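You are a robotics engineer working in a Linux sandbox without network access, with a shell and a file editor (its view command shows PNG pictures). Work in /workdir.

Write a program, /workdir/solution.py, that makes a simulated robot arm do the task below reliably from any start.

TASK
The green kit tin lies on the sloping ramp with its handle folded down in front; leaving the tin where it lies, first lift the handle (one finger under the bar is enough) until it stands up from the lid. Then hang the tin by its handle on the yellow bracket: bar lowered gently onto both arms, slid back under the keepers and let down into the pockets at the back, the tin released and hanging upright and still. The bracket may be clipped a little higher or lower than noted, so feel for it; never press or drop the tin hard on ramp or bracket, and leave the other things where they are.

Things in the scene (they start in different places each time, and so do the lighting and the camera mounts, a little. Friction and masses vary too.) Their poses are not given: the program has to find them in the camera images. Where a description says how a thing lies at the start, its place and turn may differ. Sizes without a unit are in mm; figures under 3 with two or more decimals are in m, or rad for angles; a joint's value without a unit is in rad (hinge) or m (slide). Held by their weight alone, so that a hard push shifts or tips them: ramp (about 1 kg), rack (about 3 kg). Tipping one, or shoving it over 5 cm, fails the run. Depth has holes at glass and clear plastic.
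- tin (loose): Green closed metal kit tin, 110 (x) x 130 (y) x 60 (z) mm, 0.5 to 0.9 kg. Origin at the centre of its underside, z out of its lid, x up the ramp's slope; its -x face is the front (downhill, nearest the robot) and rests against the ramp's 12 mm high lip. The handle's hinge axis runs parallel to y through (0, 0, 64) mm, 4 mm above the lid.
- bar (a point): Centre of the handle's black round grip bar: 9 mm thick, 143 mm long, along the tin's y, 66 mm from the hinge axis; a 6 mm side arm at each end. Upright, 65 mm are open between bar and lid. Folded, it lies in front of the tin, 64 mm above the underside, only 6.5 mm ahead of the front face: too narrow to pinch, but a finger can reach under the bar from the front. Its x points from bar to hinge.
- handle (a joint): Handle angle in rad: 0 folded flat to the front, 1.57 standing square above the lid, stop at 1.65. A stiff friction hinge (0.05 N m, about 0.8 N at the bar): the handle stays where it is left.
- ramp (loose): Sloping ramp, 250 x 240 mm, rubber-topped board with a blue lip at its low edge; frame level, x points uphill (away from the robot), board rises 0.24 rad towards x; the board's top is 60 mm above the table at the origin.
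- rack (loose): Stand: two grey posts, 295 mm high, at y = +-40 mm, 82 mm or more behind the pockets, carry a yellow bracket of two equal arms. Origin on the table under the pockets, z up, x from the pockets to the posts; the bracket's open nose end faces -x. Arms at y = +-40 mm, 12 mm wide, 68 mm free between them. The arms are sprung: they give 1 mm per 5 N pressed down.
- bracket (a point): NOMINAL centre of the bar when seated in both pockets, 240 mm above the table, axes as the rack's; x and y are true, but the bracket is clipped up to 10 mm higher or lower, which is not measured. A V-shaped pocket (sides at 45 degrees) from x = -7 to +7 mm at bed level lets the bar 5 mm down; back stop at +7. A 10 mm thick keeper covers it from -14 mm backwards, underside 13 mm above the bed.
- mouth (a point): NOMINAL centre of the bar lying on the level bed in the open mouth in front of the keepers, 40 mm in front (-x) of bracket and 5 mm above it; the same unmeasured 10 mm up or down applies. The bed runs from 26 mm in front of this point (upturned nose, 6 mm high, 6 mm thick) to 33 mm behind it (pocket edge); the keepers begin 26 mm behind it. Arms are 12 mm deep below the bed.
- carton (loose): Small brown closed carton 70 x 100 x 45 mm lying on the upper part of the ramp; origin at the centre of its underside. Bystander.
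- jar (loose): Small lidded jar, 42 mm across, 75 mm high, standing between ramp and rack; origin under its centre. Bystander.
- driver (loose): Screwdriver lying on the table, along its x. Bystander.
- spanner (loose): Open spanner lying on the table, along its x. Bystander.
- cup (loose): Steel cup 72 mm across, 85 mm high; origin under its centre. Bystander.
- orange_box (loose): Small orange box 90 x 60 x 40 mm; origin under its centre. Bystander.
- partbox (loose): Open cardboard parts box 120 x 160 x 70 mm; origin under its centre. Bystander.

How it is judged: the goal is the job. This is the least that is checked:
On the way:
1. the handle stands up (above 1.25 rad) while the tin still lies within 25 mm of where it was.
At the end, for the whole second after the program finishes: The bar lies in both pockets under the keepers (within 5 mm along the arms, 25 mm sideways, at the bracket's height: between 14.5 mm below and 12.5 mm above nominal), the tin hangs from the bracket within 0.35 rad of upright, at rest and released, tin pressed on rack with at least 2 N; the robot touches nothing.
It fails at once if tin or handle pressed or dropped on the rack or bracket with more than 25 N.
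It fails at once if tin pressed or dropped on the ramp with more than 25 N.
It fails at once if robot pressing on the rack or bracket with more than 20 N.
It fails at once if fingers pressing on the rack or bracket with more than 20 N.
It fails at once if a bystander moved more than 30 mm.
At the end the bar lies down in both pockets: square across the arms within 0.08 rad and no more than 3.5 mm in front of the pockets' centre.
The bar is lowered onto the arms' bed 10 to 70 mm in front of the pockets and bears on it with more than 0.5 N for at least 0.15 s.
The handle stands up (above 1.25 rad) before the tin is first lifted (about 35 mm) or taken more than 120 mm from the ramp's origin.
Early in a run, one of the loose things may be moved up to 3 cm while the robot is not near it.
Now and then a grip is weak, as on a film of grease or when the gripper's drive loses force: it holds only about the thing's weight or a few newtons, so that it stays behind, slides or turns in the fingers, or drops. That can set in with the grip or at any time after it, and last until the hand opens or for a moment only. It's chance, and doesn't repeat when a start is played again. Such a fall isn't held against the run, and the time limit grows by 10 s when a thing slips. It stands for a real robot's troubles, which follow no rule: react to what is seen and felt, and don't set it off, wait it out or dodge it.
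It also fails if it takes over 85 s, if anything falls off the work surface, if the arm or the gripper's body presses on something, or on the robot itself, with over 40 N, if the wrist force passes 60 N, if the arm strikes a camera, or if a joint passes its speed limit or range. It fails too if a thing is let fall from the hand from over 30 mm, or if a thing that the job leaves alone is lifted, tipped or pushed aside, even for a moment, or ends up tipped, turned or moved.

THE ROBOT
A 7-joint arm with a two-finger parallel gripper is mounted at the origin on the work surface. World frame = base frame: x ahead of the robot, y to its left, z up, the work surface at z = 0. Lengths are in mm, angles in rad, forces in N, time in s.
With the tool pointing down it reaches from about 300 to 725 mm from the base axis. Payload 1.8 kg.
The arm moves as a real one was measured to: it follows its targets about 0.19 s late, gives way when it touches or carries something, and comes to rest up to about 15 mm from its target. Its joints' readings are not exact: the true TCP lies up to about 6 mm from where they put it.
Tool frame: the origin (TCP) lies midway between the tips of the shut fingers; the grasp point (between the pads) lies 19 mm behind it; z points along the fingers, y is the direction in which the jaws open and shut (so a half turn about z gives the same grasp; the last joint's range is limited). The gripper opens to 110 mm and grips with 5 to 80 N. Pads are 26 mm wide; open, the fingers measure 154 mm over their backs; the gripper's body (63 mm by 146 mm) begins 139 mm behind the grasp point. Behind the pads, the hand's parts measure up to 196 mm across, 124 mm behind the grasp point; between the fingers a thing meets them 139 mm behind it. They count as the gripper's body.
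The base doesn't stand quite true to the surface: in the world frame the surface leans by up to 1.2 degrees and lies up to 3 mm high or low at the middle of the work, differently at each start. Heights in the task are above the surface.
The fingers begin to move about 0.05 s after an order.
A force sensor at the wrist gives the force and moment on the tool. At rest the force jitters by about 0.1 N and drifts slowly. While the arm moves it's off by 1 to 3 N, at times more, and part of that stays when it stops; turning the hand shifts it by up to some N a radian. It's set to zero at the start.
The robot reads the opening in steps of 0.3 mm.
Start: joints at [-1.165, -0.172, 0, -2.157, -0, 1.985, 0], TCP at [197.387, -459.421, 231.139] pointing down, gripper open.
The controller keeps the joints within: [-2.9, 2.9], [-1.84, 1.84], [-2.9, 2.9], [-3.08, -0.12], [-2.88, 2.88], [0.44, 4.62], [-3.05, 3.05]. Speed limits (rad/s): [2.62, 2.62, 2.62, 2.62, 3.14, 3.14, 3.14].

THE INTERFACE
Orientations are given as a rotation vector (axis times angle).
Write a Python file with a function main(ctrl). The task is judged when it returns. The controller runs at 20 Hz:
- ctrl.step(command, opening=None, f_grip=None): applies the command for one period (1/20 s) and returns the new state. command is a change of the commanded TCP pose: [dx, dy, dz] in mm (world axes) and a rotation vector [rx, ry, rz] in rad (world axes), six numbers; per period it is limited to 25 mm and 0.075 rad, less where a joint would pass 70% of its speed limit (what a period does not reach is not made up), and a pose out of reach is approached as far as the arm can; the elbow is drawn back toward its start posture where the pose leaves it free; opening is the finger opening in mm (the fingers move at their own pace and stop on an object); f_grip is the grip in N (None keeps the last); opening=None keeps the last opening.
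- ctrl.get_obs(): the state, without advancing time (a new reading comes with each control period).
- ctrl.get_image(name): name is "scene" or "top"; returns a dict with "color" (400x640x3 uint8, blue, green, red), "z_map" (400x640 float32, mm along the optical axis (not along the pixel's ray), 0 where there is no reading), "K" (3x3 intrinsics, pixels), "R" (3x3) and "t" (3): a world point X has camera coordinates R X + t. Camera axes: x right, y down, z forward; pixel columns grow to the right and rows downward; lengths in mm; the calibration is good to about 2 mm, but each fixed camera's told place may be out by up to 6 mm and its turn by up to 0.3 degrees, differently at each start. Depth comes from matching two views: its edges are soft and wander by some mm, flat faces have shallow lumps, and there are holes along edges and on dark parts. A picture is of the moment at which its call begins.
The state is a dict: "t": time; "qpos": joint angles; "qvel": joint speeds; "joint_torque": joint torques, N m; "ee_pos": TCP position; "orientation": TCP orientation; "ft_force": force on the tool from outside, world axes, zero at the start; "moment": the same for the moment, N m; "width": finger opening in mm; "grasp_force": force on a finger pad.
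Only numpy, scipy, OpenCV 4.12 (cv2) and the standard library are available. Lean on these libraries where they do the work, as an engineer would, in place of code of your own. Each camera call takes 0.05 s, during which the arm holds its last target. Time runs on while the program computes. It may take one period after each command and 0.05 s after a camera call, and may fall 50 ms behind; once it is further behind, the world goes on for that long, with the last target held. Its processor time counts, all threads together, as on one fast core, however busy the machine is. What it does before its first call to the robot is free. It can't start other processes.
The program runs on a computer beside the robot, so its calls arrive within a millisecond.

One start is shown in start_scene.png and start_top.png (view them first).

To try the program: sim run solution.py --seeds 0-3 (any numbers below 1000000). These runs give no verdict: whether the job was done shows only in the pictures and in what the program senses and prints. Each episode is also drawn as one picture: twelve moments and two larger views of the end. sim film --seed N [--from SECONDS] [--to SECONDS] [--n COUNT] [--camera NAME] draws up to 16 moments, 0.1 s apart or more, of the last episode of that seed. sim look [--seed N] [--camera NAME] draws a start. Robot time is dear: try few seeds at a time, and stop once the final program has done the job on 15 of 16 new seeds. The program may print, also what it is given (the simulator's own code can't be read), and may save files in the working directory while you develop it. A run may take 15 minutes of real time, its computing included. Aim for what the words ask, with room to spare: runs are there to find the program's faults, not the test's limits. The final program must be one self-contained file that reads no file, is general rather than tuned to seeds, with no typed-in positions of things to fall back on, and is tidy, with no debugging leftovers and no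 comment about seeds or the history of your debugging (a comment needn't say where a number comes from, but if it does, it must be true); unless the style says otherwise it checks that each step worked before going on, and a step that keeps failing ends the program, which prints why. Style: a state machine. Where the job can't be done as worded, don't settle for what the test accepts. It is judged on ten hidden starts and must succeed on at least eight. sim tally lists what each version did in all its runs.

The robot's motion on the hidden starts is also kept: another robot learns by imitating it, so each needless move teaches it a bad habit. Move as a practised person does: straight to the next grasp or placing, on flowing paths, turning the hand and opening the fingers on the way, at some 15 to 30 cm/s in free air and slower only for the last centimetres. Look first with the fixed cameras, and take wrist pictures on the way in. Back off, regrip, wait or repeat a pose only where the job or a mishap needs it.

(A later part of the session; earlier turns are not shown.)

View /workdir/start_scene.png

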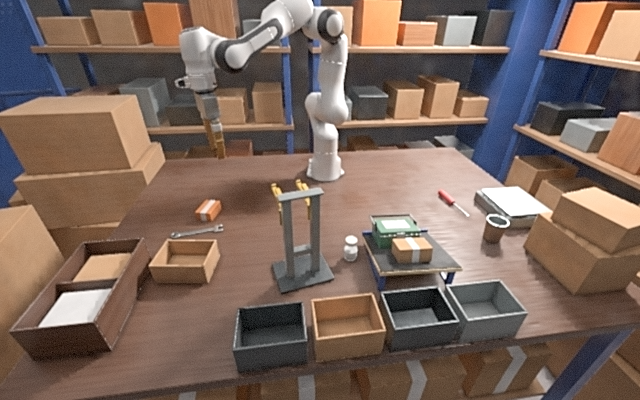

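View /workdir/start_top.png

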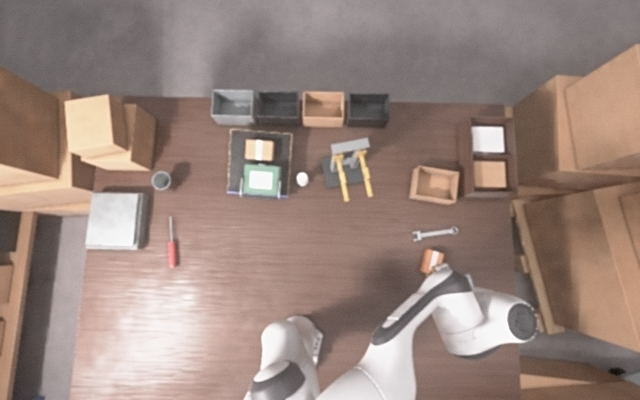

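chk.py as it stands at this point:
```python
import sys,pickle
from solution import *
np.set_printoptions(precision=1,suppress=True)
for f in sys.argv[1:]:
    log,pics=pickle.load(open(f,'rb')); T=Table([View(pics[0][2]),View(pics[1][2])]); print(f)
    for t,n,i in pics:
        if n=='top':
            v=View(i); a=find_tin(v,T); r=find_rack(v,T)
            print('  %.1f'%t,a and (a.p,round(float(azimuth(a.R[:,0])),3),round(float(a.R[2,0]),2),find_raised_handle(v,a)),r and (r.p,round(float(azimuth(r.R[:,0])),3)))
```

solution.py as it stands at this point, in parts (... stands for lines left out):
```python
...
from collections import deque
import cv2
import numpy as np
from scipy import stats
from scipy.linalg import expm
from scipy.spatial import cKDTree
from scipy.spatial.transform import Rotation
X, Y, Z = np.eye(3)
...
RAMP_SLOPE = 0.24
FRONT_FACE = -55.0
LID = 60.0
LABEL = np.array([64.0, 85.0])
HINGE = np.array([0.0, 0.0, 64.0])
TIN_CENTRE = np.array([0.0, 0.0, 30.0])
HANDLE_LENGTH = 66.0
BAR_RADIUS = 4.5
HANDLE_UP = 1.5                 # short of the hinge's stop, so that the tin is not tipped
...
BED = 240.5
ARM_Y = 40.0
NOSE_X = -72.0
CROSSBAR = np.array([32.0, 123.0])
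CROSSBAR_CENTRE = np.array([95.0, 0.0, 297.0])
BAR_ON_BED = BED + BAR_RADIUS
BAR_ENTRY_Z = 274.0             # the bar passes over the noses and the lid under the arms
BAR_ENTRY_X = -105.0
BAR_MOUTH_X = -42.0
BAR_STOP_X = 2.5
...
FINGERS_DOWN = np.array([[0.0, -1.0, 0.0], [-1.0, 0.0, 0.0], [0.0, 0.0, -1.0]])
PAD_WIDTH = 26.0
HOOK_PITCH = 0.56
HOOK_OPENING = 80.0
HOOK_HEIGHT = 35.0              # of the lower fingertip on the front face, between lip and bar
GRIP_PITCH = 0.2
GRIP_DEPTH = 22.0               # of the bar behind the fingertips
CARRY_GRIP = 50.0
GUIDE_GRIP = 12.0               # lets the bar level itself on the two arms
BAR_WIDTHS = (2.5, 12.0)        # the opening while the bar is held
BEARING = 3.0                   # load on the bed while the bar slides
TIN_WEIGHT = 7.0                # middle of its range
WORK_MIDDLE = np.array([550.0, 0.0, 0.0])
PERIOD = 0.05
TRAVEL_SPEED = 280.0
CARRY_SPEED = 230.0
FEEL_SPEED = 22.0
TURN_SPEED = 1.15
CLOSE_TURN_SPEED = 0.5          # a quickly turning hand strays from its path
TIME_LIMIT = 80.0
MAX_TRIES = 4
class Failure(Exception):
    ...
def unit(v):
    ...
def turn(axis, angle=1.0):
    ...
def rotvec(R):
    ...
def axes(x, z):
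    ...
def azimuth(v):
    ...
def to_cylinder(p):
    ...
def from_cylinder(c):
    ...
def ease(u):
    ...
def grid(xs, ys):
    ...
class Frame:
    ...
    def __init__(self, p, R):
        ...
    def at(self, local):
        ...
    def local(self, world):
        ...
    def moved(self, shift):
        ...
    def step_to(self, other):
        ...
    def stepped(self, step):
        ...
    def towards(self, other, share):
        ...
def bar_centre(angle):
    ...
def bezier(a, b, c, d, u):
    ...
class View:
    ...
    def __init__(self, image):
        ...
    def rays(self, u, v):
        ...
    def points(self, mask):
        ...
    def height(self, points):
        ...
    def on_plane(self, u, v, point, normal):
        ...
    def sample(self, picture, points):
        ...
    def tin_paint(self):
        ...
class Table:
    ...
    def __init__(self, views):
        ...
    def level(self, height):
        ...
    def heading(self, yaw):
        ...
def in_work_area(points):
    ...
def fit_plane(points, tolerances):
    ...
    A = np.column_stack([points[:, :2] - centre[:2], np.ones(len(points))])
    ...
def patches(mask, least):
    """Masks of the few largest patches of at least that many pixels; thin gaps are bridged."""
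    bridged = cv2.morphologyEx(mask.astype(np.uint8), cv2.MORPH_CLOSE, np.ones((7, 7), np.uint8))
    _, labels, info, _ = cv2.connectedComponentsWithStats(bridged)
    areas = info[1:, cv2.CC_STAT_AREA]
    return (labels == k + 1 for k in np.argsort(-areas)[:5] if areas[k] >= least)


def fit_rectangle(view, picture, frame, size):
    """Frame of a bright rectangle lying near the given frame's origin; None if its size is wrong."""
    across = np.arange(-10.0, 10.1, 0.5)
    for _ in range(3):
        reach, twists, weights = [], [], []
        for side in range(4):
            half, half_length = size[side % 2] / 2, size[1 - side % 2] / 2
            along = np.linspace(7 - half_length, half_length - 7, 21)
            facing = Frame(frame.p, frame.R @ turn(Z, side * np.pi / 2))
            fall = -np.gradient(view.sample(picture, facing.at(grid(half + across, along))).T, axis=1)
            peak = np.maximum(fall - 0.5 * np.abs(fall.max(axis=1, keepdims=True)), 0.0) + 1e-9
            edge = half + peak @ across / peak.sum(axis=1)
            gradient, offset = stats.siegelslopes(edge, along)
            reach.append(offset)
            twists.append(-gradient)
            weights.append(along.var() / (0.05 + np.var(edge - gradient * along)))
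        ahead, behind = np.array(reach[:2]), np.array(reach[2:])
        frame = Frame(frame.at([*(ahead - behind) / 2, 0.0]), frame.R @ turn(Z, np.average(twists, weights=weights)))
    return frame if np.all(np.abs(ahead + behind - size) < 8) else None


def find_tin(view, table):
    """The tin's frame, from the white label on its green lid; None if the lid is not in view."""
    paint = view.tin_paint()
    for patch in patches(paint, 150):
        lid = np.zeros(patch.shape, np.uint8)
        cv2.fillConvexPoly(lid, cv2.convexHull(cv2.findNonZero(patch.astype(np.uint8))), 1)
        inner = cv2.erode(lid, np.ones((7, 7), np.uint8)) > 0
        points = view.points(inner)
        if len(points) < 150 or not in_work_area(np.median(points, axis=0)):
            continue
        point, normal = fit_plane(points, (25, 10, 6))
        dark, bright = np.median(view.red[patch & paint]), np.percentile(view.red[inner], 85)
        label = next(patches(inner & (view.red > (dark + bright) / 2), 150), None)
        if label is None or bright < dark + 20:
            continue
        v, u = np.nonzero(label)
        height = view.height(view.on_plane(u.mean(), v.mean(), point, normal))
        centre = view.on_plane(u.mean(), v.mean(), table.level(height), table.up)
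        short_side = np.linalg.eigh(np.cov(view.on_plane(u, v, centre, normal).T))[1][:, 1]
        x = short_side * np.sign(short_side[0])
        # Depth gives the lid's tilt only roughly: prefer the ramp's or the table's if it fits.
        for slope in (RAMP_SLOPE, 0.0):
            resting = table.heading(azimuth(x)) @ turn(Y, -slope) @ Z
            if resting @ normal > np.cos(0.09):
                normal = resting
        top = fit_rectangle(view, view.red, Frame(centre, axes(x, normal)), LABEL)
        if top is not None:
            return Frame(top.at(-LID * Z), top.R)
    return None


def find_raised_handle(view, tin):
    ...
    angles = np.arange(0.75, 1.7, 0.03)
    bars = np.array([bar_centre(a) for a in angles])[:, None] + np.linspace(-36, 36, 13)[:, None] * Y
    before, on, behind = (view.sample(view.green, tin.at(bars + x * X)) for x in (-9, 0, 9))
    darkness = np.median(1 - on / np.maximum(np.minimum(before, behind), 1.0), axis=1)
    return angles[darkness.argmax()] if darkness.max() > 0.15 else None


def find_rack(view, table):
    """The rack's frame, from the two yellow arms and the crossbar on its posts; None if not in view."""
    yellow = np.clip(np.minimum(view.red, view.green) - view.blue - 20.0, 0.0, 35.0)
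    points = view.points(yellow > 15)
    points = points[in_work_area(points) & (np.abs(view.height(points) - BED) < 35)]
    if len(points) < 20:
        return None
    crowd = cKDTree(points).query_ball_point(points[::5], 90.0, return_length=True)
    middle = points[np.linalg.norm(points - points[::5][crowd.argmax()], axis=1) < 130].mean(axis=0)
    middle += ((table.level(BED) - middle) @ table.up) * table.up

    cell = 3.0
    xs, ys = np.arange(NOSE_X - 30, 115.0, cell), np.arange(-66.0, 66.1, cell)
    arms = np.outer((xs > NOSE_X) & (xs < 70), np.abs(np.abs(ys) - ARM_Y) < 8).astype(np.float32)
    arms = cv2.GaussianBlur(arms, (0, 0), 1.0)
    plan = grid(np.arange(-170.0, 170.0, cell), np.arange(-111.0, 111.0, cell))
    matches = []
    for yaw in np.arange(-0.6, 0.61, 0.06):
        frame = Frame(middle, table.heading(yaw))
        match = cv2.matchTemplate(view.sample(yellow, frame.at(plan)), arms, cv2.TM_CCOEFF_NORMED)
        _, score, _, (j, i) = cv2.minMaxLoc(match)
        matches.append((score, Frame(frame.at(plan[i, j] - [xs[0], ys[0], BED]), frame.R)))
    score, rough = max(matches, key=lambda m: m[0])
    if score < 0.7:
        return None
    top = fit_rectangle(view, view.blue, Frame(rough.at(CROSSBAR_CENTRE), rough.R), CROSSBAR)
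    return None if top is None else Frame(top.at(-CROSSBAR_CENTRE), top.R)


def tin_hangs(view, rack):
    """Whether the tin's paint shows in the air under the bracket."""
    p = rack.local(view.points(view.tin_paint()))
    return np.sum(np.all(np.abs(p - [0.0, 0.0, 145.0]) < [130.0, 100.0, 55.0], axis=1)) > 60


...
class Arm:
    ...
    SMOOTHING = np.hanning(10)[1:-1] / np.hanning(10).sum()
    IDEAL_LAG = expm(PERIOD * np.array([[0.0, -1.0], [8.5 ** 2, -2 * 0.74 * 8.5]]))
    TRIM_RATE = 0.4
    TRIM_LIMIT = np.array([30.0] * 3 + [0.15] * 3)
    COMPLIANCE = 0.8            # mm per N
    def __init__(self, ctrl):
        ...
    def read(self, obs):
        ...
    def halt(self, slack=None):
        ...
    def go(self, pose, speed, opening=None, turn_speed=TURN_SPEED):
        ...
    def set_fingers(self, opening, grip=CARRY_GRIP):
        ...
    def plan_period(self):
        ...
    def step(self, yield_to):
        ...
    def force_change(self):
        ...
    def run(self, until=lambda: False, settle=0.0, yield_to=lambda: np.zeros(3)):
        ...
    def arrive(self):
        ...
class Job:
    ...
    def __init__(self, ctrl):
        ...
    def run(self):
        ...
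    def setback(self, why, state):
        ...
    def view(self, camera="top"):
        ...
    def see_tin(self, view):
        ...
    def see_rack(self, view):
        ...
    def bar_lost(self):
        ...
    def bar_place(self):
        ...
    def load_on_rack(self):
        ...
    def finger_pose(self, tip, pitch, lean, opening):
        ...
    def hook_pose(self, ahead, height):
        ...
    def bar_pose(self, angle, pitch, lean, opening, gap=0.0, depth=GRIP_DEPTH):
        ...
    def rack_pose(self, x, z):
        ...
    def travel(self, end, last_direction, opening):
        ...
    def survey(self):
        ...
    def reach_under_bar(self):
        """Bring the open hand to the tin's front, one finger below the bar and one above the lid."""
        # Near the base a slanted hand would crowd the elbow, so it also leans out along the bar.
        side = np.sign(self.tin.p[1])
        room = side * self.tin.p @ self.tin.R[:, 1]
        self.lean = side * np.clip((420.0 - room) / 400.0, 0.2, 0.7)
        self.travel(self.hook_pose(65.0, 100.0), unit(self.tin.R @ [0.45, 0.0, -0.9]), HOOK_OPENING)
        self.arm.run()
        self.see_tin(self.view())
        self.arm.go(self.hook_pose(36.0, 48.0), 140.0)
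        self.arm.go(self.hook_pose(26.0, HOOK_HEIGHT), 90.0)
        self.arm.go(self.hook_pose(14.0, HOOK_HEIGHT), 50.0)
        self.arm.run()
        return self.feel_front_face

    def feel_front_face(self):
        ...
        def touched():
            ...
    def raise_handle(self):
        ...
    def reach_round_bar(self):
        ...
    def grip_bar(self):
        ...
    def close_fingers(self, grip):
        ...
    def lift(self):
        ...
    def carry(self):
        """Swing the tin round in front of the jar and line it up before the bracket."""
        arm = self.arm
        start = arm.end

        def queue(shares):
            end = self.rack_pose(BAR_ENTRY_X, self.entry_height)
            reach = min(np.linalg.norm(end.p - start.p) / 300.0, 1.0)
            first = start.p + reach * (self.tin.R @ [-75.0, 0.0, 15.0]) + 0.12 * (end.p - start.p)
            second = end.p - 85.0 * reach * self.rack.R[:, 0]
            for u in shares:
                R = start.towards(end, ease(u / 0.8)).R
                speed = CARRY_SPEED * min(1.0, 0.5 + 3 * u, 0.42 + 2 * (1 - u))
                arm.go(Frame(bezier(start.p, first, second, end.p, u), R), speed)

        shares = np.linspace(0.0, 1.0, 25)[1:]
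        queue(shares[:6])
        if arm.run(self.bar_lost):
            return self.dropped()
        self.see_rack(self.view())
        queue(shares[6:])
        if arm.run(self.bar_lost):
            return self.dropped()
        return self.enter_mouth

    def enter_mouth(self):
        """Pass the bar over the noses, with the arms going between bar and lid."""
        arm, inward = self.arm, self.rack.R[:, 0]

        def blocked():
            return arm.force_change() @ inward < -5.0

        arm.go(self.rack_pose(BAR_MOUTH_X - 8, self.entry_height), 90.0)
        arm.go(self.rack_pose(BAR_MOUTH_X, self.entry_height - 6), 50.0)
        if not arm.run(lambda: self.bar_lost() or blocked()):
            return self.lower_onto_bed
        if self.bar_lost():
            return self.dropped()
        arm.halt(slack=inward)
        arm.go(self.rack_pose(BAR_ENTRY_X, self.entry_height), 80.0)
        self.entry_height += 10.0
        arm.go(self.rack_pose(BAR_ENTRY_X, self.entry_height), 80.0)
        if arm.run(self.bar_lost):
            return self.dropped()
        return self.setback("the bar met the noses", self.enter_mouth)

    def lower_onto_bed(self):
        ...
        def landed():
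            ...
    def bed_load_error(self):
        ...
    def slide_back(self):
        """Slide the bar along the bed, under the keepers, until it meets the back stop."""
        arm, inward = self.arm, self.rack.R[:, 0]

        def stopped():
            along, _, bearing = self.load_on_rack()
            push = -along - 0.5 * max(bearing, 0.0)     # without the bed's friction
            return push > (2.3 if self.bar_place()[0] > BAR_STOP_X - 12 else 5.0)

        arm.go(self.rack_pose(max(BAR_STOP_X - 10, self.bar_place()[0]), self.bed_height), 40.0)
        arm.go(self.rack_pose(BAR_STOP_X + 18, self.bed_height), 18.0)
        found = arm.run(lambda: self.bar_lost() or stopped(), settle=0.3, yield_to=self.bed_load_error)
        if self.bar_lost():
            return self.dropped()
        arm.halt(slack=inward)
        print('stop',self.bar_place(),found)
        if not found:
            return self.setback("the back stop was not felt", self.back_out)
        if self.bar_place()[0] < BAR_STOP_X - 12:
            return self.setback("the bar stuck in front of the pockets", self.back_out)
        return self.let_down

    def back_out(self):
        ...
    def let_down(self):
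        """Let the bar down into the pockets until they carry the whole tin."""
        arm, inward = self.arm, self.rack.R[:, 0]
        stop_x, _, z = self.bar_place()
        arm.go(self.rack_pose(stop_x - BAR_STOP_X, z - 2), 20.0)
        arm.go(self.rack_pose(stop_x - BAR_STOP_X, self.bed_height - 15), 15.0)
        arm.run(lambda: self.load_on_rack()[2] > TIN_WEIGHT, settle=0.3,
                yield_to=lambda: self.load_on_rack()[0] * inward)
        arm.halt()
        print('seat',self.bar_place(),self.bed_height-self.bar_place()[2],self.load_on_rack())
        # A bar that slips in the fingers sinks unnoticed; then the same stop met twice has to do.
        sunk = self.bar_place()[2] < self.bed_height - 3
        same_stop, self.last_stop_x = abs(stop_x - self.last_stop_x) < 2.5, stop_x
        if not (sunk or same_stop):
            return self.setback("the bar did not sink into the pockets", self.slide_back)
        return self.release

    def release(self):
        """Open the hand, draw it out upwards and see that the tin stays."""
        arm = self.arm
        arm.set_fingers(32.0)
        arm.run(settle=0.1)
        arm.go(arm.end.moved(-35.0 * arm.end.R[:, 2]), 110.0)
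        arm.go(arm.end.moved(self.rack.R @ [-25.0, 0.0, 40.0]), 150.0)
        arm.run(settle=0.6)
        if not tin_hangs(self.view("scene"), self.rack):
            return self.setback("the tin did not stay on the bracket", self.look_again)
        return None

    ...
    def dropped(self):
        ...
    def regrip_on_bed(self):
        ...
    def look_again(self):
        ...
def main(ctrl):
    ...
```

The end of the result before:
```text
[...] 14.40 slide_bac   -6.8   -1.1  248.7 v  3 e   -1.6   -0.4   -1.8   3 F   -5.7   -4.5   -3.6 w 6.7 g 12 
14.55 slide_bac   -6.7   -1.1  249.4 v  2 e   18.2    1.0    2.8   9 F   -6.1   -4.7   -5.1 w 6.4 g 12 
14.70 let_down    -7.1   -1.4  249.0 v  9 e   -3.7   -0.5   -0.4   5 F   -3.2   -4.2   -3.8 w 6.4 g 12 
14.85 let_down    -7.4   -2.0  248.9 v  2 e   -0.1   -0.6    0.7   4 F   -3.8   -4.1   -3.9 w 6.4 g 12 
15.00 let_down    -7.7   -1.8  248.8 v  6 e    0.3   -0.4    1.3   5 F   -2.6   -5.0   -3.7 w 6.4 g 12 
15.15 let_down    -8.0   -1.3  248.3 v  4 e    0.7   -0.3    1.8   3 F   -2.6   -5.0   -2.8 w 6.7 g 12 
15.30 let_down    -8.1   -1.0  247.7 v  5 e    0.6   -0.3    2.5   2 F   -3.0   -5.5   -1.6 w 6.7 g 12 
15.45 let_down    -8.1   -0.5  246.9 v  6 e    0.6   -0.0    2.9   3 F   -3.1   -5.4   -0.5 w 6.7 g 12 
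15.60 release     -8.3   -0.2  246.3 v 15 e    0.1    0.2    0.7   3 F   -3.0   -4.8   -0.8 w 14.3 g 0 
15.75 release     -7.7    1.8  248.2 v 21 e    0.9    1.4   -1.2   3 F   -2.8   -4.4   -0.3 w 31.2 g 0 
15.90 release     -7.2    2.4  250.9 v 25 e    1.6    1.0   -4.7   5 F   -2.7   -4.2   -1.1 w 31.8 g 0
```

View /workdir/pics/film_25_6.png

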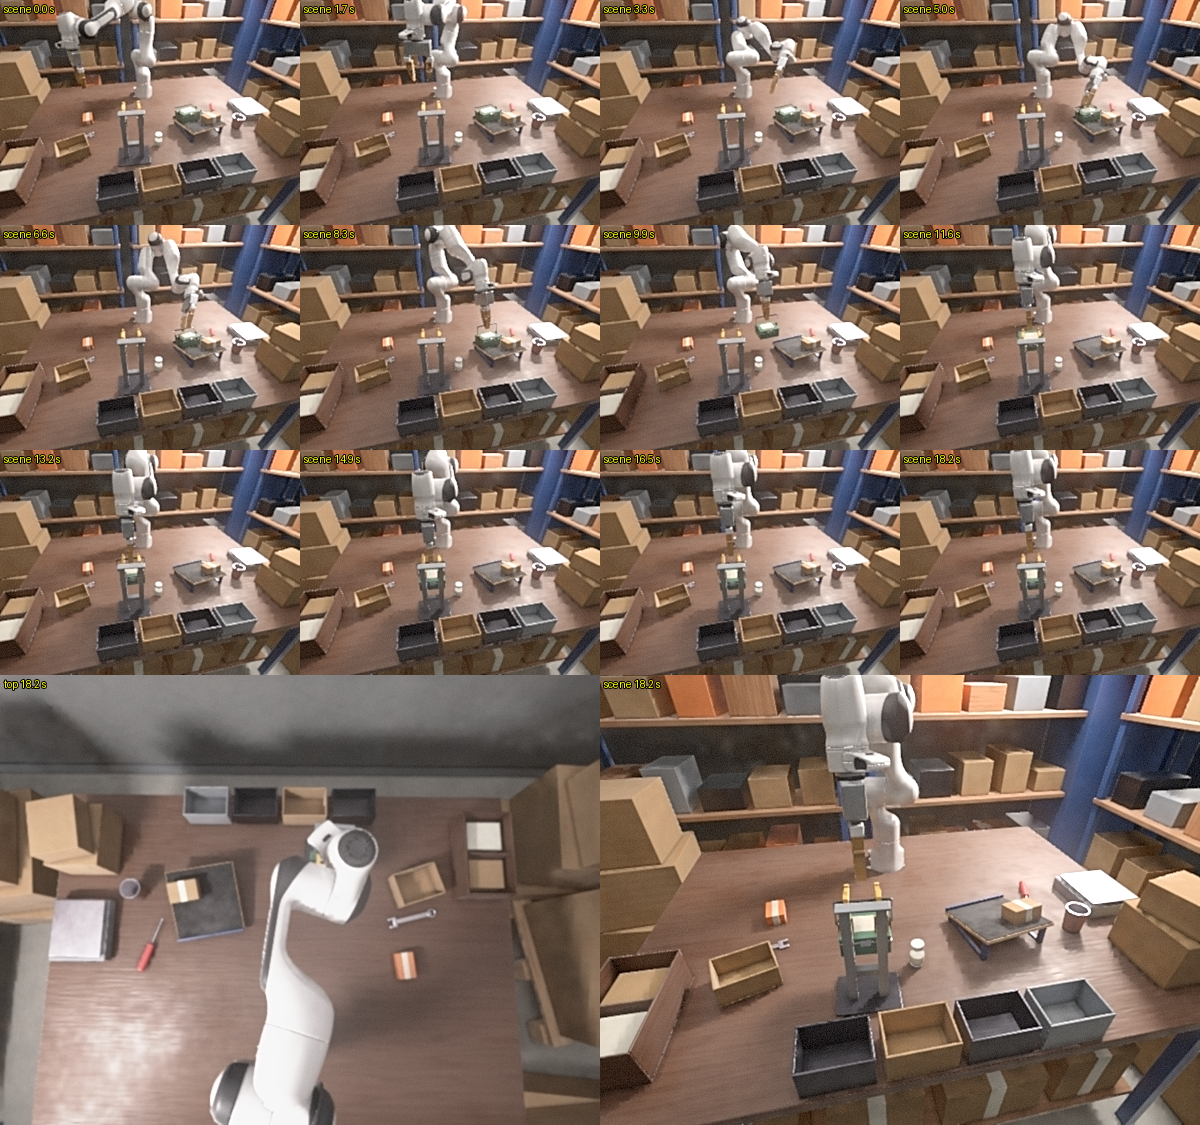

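```bash
cd /workdir; cat > v6.py <<'E'
import sys,pickle
from solution import *
import solution as S
rows=[]
of=S.fit_rectangle
for f,k in (('data/r_16143059.pkl',2),('data/r_16143059.pkl',3),('data/r_16177666.pkl',2),('data/r_15850633.pkl',3)):
    log,pics=pickle.load(open(f,'rb')); T=Table([View(pics[0][2]),View(pics[1][2])]); v=View(pics[k][2]); G=[]
    S.fit_rectangle=lambda v,p,fr,s:(G.append(fr),of(v,p,fr,s))[1]
    r=find_rack(v,T); print(r is None,len(G),G and azimuth(G[0].R[:,0]))
    g=G[0].at(grid(np.arange(-190,50,.5),np.arange(-100,100,.5))); im=v.sample(pics[k][2]['color'],g)
    cv2.rectangle(im,(77,348),(323,412),(0,0,255)); rows.append(np.vstack([im,cv2.cvtColor(v.sample(v.blue,g).astype('u1'),8)]))
cv2.imwrite('a.png',np.hstack(rows))
E
python3 v6.py
```

View /workdir/a.png

```text
False 1 -0.05999920701110568
False 1 -0.05999920701110568
True 0 []
Traceback (most recent call last):
  File "/workdir/v6.py", line 10, in <module>
    g=G[0].at(grid(np.arange(-190,50,.5),np.arange(-100,100,.5))); im=v.sample(pics[k][2]['color'],g)
      ~^^^
IndexError: list index out of range
```

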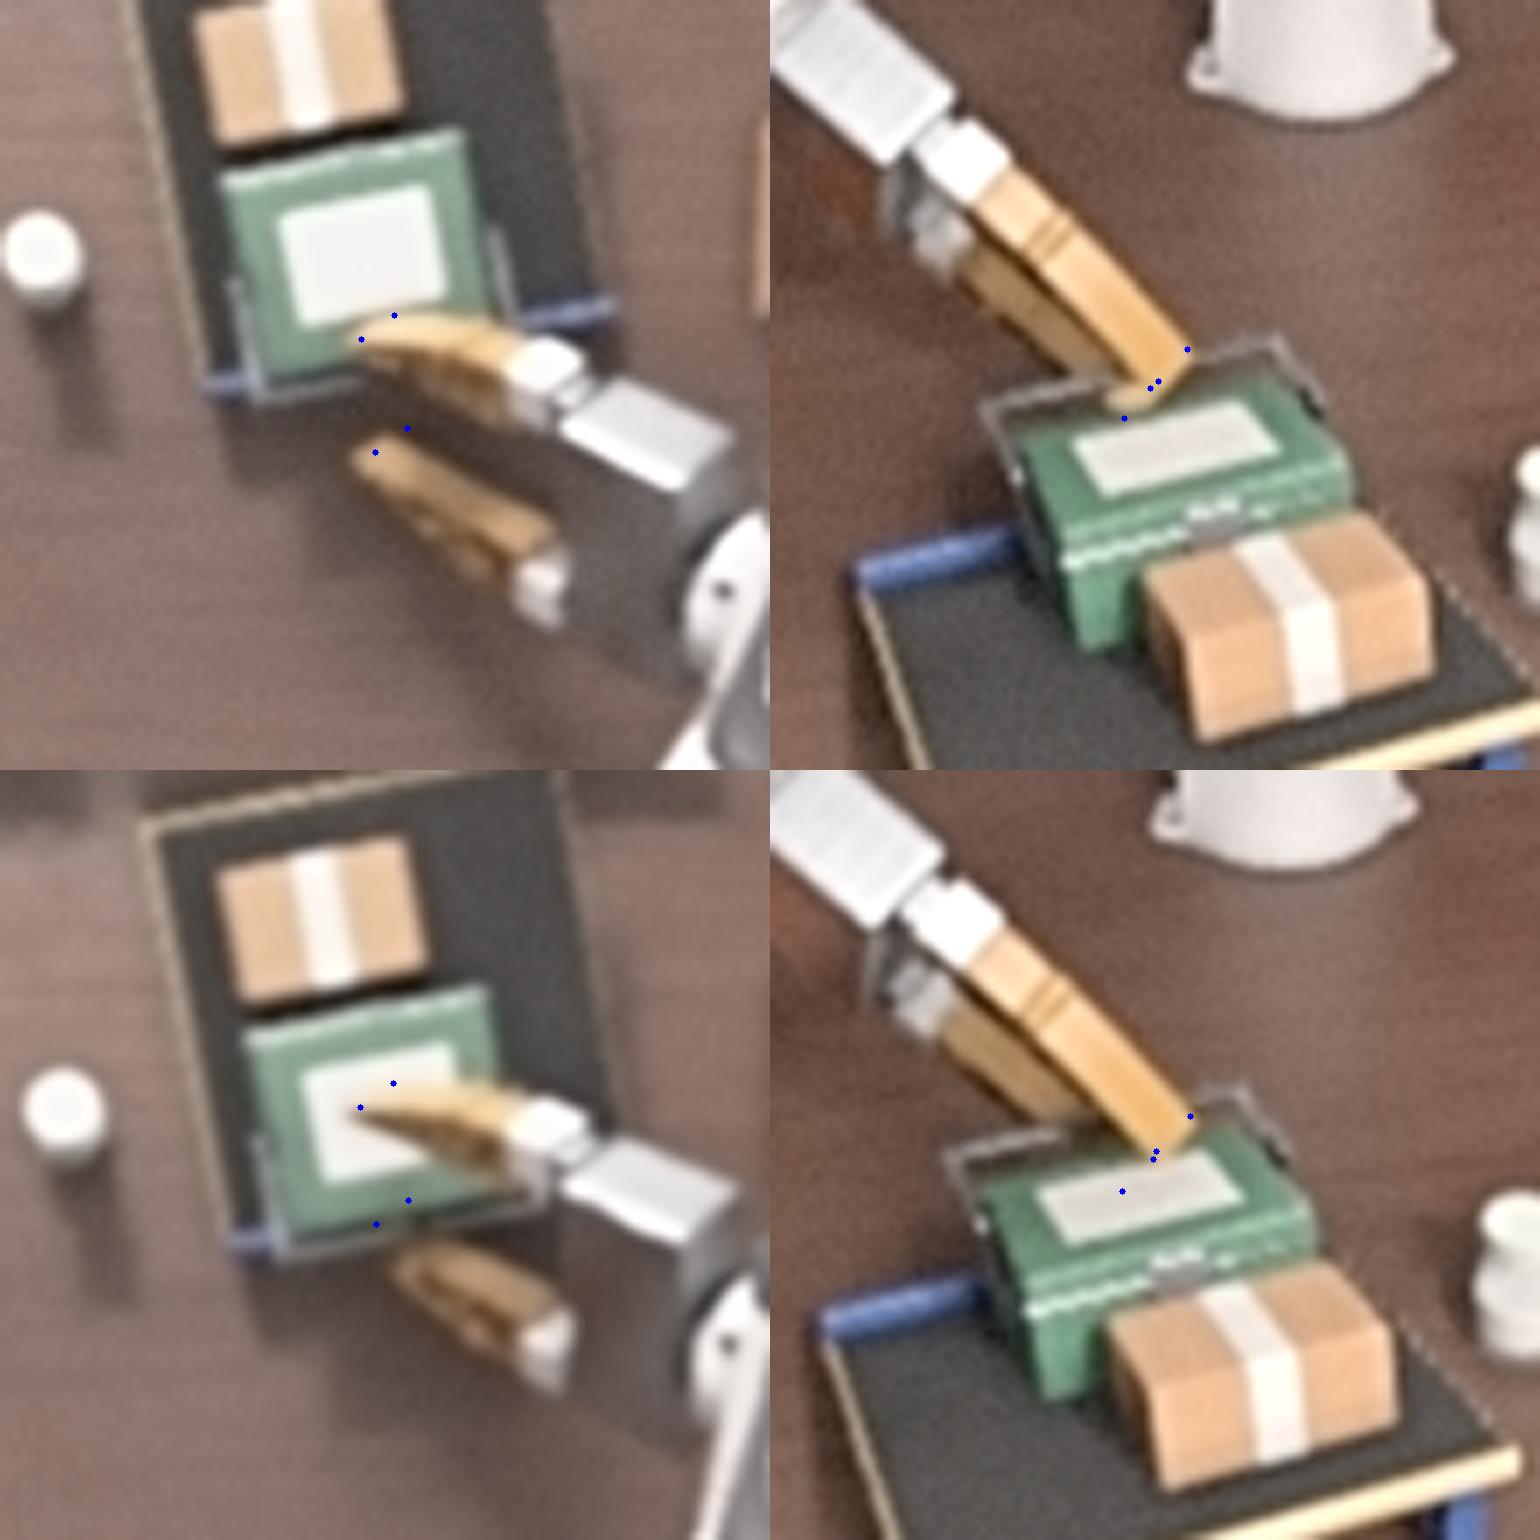

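```bash
cd /workdir; python3 - <<'E'
s=open('solution.py').read()
a=s.index('def find_rack');b=s.index('def tin_hangs')
s=s[:a]+'''def match_bracket(view, table, yellow, middle):
    """The rack's rough frame if the two arms show round the point middle, else None."""
    cell = 3.0
    xs, ys = np.arange(NOSE_X - 30, 115.0, cell), np.arange(-66.0, 66.1, cell)
    arms = np.outer((xs > NOSE_X) & (xs < 75), np.abs(np.abs(ys) - ARM_Y) < 8).astype(np.float32)
    arms = cv2.GaussianBlur(arms, (0, 0), 1.0)
    plan = grid(np.arange(-170.0, 170.0, cell), np.arange(-111.0, 111.0, cell))
    matches = []
    for yaw in np.arange(-0.6, 0.61, 0.06):
        frame = Frame(middle, table.heading(yaw))
        match = cv2.matchTemplate(view.sample(yellow, frame.at(plan)), arms, cv2.TM_CCOEFF_NORMED)
        _, score, _, (j, i) = cv2.minMaxLoc(match)
        matches.append((score, Frame(frame.at(plan[i, j] - [xs[0], ys[0], BED]), frame.R)))
    score, rough = max(matches, key=lambda m: m[0])
    return rough if score > 0.7 else None


def find_rack(view, table):
    """The rack's frame, from the two yellow arms and the crossbar on its posts; None if not in view."""
    yellow = np.clip(np.minimum(view.red, view.green) - view.blue - 20.0, 0.0, 35.0)
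    points = view.points(yellow > 15)
    points = points[in_work_area(points) & (np.abs(view.height(points) - BED) < 35)]
    for _ in range(3):          # the fingers are yellowish too
        if len(points) < 20:
            break
        crowd = cKDTree(points).query_ball_point(points[::5], 90.0, return_length=True)
        near = np.linalg.norm(points - points[::5][crowd.argmax()], axis=1) < 130
        middle, points = points[near].mean(axis=0), points[~near]
        middle += ((table.level(BED) - middle) @ table.up) * table.up
        rough = match_bracket(view, table, yellow, middle)
        if rough is not None:
            top = fit_rectangle(view, view.blue, Frame(rough.at(CROSSBAR_CENTRE), rough.R), CROSSBAR)
            return None if top is None else Frame(top.at(-CROSSBAR_CENTRE), top.R)
    return None


'''+s[b:]
open('solution.py','w').write(s)
E
sed -i 's/(xs < 75)/(xs < 70)/' solution.py; python3 v6.py; sed -i 's/(xs < 70)/(xs < 75)/' solution.py
```

View /workdir/a.png

```text
False 1 -0.05999920701110568
False 1 -0.05999920701110568
False 1 0.17996050014367446
False 1 -0.059962848548353084
```

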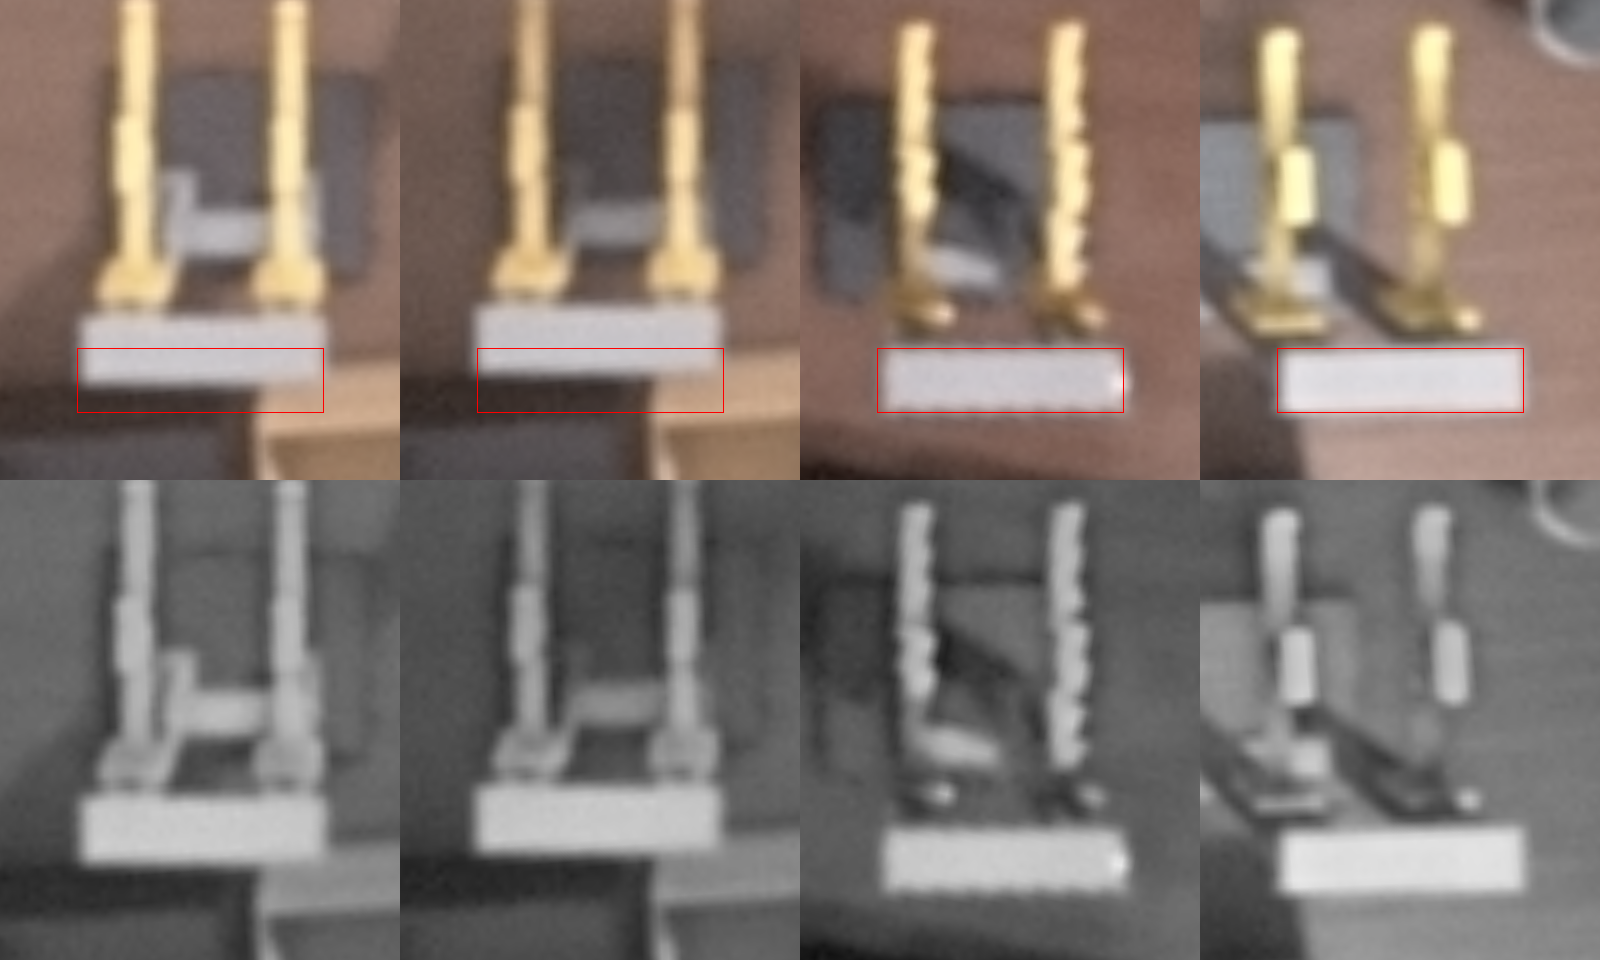

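```bash
cd /workdir; python3 - <<'E'
s=open('solution.py').read()
s=s.replace('''def fit_rectangle(view, picture, frame, size):
    """Frame of a bright rectangle lying near the given frame's origin; None if its size is wrong."""
    across = np.arange(-10.0, 10.1, 0.5)
''','''def fit_rectangle(view, picture, frame, size, search):
    """Frame of a bright rectangle within search (x, y) of the given frame's origin; None if none fits."""
    cell, reach = 2.0, size / 2 + 8
    plan = grid(*(np.arange(-r, r + 0.1, cell) for r in reach + search))
    inside = np.all(np.abs(grid(*(np.arange(-r, r + 0.1, cell) for r in reach))[..., :2]) < size / 2, axis=-1)
    match = cv2.matchTemplate(view.sample(picture, frame.at(plan)), inside.astype(np.float32), cv2.TM_CCOEFF_NORMED)
    j, i = cv2.minMaxLoc(match)[3]
    frame = Frame(frame.at(plan[i, j] + [*reach, 0.0]), frame.R)

    across = np.arange(-8.0, 8.1, 0.5)
''')
s=s.replace("reach, twists, weights = [], [], []","offsets, twists, weights = [], [], []").replace("reach.append(offset)","offsets.append(offset)").replace("np.array(reach[:2]), np.array(reach[2:])","np.array(offsets[:2]), np.array(offsets[2:])")
s=s.replace("    return frame if np.all(np.abs(ahead + behind - size) < 8) else None","    fits = np.all(np.abs(ahead + behind - size) < 8) and np.all(np.abs(ahead - behind) < 3)\n    return frame if fits else None")
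s=s.replace("axes(x, normal)), LABEL)","axes(x, normal)), LABEL, (10, 10))").replace("rough.R), CROSSBAR)","rough.R), CROSSBAR, (36, 14))")
a=s.index("        shares = np.linspace(0.0, 1.0, 25)[1:]\n        queue");b=s.index("    def enter_mouth")
s=s[:a]+'''        # The rack may have been moved since the survey, so it is sighted again on the way.
        shares, sighted = np.linspace(0.0, 1.0, 25)[1:], False
        for part in (shares[:3], shares[3:6], shares[6:9]):
            queue(part)
            if arm.run(self.bar_lost):
                return self.dropped()
            sighted = sighted or self.see_rack(self.view())
        queue(shares[9:])
        if arm.run(self.bar_lost):
            return self.dropped()
        return self.enter_mouth

'''+s[b:]
s=s.replace('''        self.see_tin(self.view())
        self.arm.go(self.hook_pose(36''','''        self.see_tin(self.view())
        self.arm.go(self.hook_pose(36''')
s=s.replace('''        if self.bar_place()[0] < BAR_STOP_X - 12:
            return self.setback("the bar stuck in front of the pockets", self.back_out)
''','')
a=s.index("        arm.run(lambda: self.load_on_rack()[2] > TIN_WEIGHT");b=s.index("    def release")
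s=s[:a]+'''        carried = arm.run(lambda: self.load_on_rack()[2] > TIN_WEIGHT, settle=0.3,
                          yield_to=lambda: self.load_on_rack()[0] * inward)
        arm.halt()
        print('seat',self.bar_place(),self.bed_height-self.bar_place()[2],self.load_on_rack())
        if carried and self.bar_place()[2] < self.bed_height - 3.5:
            return self.release
        if stop_x < BAR_STOP_X - 12:
            return self.setback("the bar stuck in front of the pockets", self.back_out)
        # A bar that slips in the fingers sinks unnoticed; then the same stop met twice has to do.
        same_stop, self.last_stop_x = abs(stop_x - self.last_stop_x) < 2.5, stop_x
        if same_stop:
            return self.release
        self.bed_height = self.bar_place()[2] + 1.0
        return self.setback("the bar was not felt to sink into the pockets", self.slide_back)

'''+s[b:]
open('solution.py','w').write(s)
E
python3 chk.py data/r_161*.pkl data/r_1599*.pkl data/r_1585* data/r_1584* | sed 's/array//g'
```

```text
data/r_16140332.pkl
  0.1 (([ 566.6, -141.2,   45.9]), -0.024, 0.25, None) (([588.6, 169.6,   3.2]), 0.149)
  1.9 (([ 566.4, -141.7,   46.9]), -0.02, 0.25, None) (([588.5, 169.7,   3.2]), 0.148)
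  7.8 None (([574.4, 162.6,   2.9]), 0.145)
data/r_16142012.pkl
  0.1 (([ 520.7, -119. ,   47.2]), -0.002, 0.24, None) (([611.8, 143.3,   2.2]), -0.201)
  1.9 (([ 520.7, -117.6,   46.6]), 0.004, 0.23, None) (([611.7, 143.3,   2.2]), -0.201)
  7.7 None (([586.3, 156.3,   2.5]), -0.209)
data/r_16143059.pkl
  0.1 (([469.1, 221.3,  51.7]), 0.184, 0.23, None) (([ 593.9, -160.8,   -0.7]), -0.066)
  3.4 (([469. , 220.9,  52.5]), 0.185, 0.23, None) (([ 617.5, -163.8,   -1. ]), -0.061)
  9.3 (([460.1, 190.9, 101. ]), -1.059, 0.03, None) (([ 617.6, -163.7,   -1. ]), -0.063)
data/r_16144166.pkl
  0.1 (([538.7, 372. ,  47.5]), 0.115, 0.22, None) (([ 598.1, -180.2,   -0. ]), -0.154)
  3.8 (([538.7, 372.5,  46.6]), 0.107, 0.22, None) (([ 615.6, -190.2,   -0.2]), -0.145)
  9.4 None (([ 615.8, -190.3,   -0.2]), -0.148)
data/r_16177666.pkl
  0.1 (([ 525.5, -154.7,   49.8]), 0.236, 0.23, None) (([554.9, 105.1,  -0.6]), 0.189)
  1.7 (([ 525.5, -154.3,   49.6]), 0.231, 0.23, None) (([573.4, 113.2,  -0.9]), 0.183)
  6.8 None (([573.6, 113.3,  -0.9]), 0.183)
data/r_16181337.pkl
  0.1 (([578.4, 240.1,  48.1]), 0.202, 0.23, None) (([ 637.9, -293.4,    0.5]), -0.058)
  3.4 (([578.3, 239.8,  48.3]), 0.206, 0.23, None) (([ 653.3, -290.4,    0.4]), -0.066)
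  10.1 None (([ 653.1, -291.1,    0.4]), -0.054)
data/r_15990135.pkl
  0.1 (([ 525.9, -249.2,   45.9]), -0.091, 0.26, None) (([643.1, 165.1,   2.4]), -0.153)
  1.6 (([ 525.8, -248.9,   46.4]), -0.096, 0.26, None) (([643.2, 165.2,   2.5]), -0.154)
  7.0 (([ 523.5, -222.1,   90.3]), 0.867, 0.02, None) (([663.6, 155.6,   2.8]), -0.139)
data/r_15992999.pkl
  0.1 (([ 563.5, -151.9,   47.3]), 0.183, 0.22, None) (([546.6, 337.3,   1.1]), -0.031)
  1.9 (([ 563.4, -151.8,   48.1]), 0.184, 0.22, None) (([546.7, 337.9,   1.1]), -0.035)
  7.3 None (([569.6, 328.9,   0.7]), -0.054)
data/r_15995768.pkl
  0.1 (([538.7, 372. ,  47.5]), 0.115, 0.22, None) (([ 598.1, -180.2,   -0. ]), -0.154)
  3.8 (([538.8, 372.5,  46.7]), 0.108, 0.22, None) (([ 615.6, -190.2,   -0.2]), -0.145)
  9.3 (([538.7, 314.3,  93.6]), -0.706, 0.12, None) (([ 615.8, -190. ,   -0.2]), -0.151)
data/r_15850553.pkl
  0.1 (([574.6, 350.1,  54.6]), -0.163, 0.23, None) (([ 544.9, -246.9,   -3.4]), 0.096)
  4.0 (([574.8, 350.4,  54.2]), -0.162, 0.23, None) (([ 547.5, -263.2,   -3.6]), 0.091)
  9.4 (([532.8, 291.2, 100. ]), -1.368, -0.01, None) (([ 547.6, -263. ,   -3.6]), 0.088)
data/r_15850633.pkl
  0.1 (([ 563.5, -151.9,   47.3]), 0.183, 0.22, None) (([546.6, 337.3,   1.1]), -0.031)
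  1.9 (([ 563.3, -151.8,   48.1]), 0.181, 0.22, None) (([546.6, 337.5,   1.1]), -0.032)
  7.3 None (([569.6, 328.9,   0.7]), -0.054)
data/r_15848691.pkl
  0.1 (([559.4, 318.8,  56.2]), 0.058, 0.24, None) (([ 600.2, -211.5,   -3.3]), -0.201)
  3.7 (([559.3, 318.1,  55.8]), 0.055, 0.24, None) (([ 615.4, -201.4,   -3.1]), -0.2)
  8.9 (([541.9, 281.1,  99.5]), -1.239, -0.04, None) (([ 615.3, -201.9,   -3.1]), -0.196)
```

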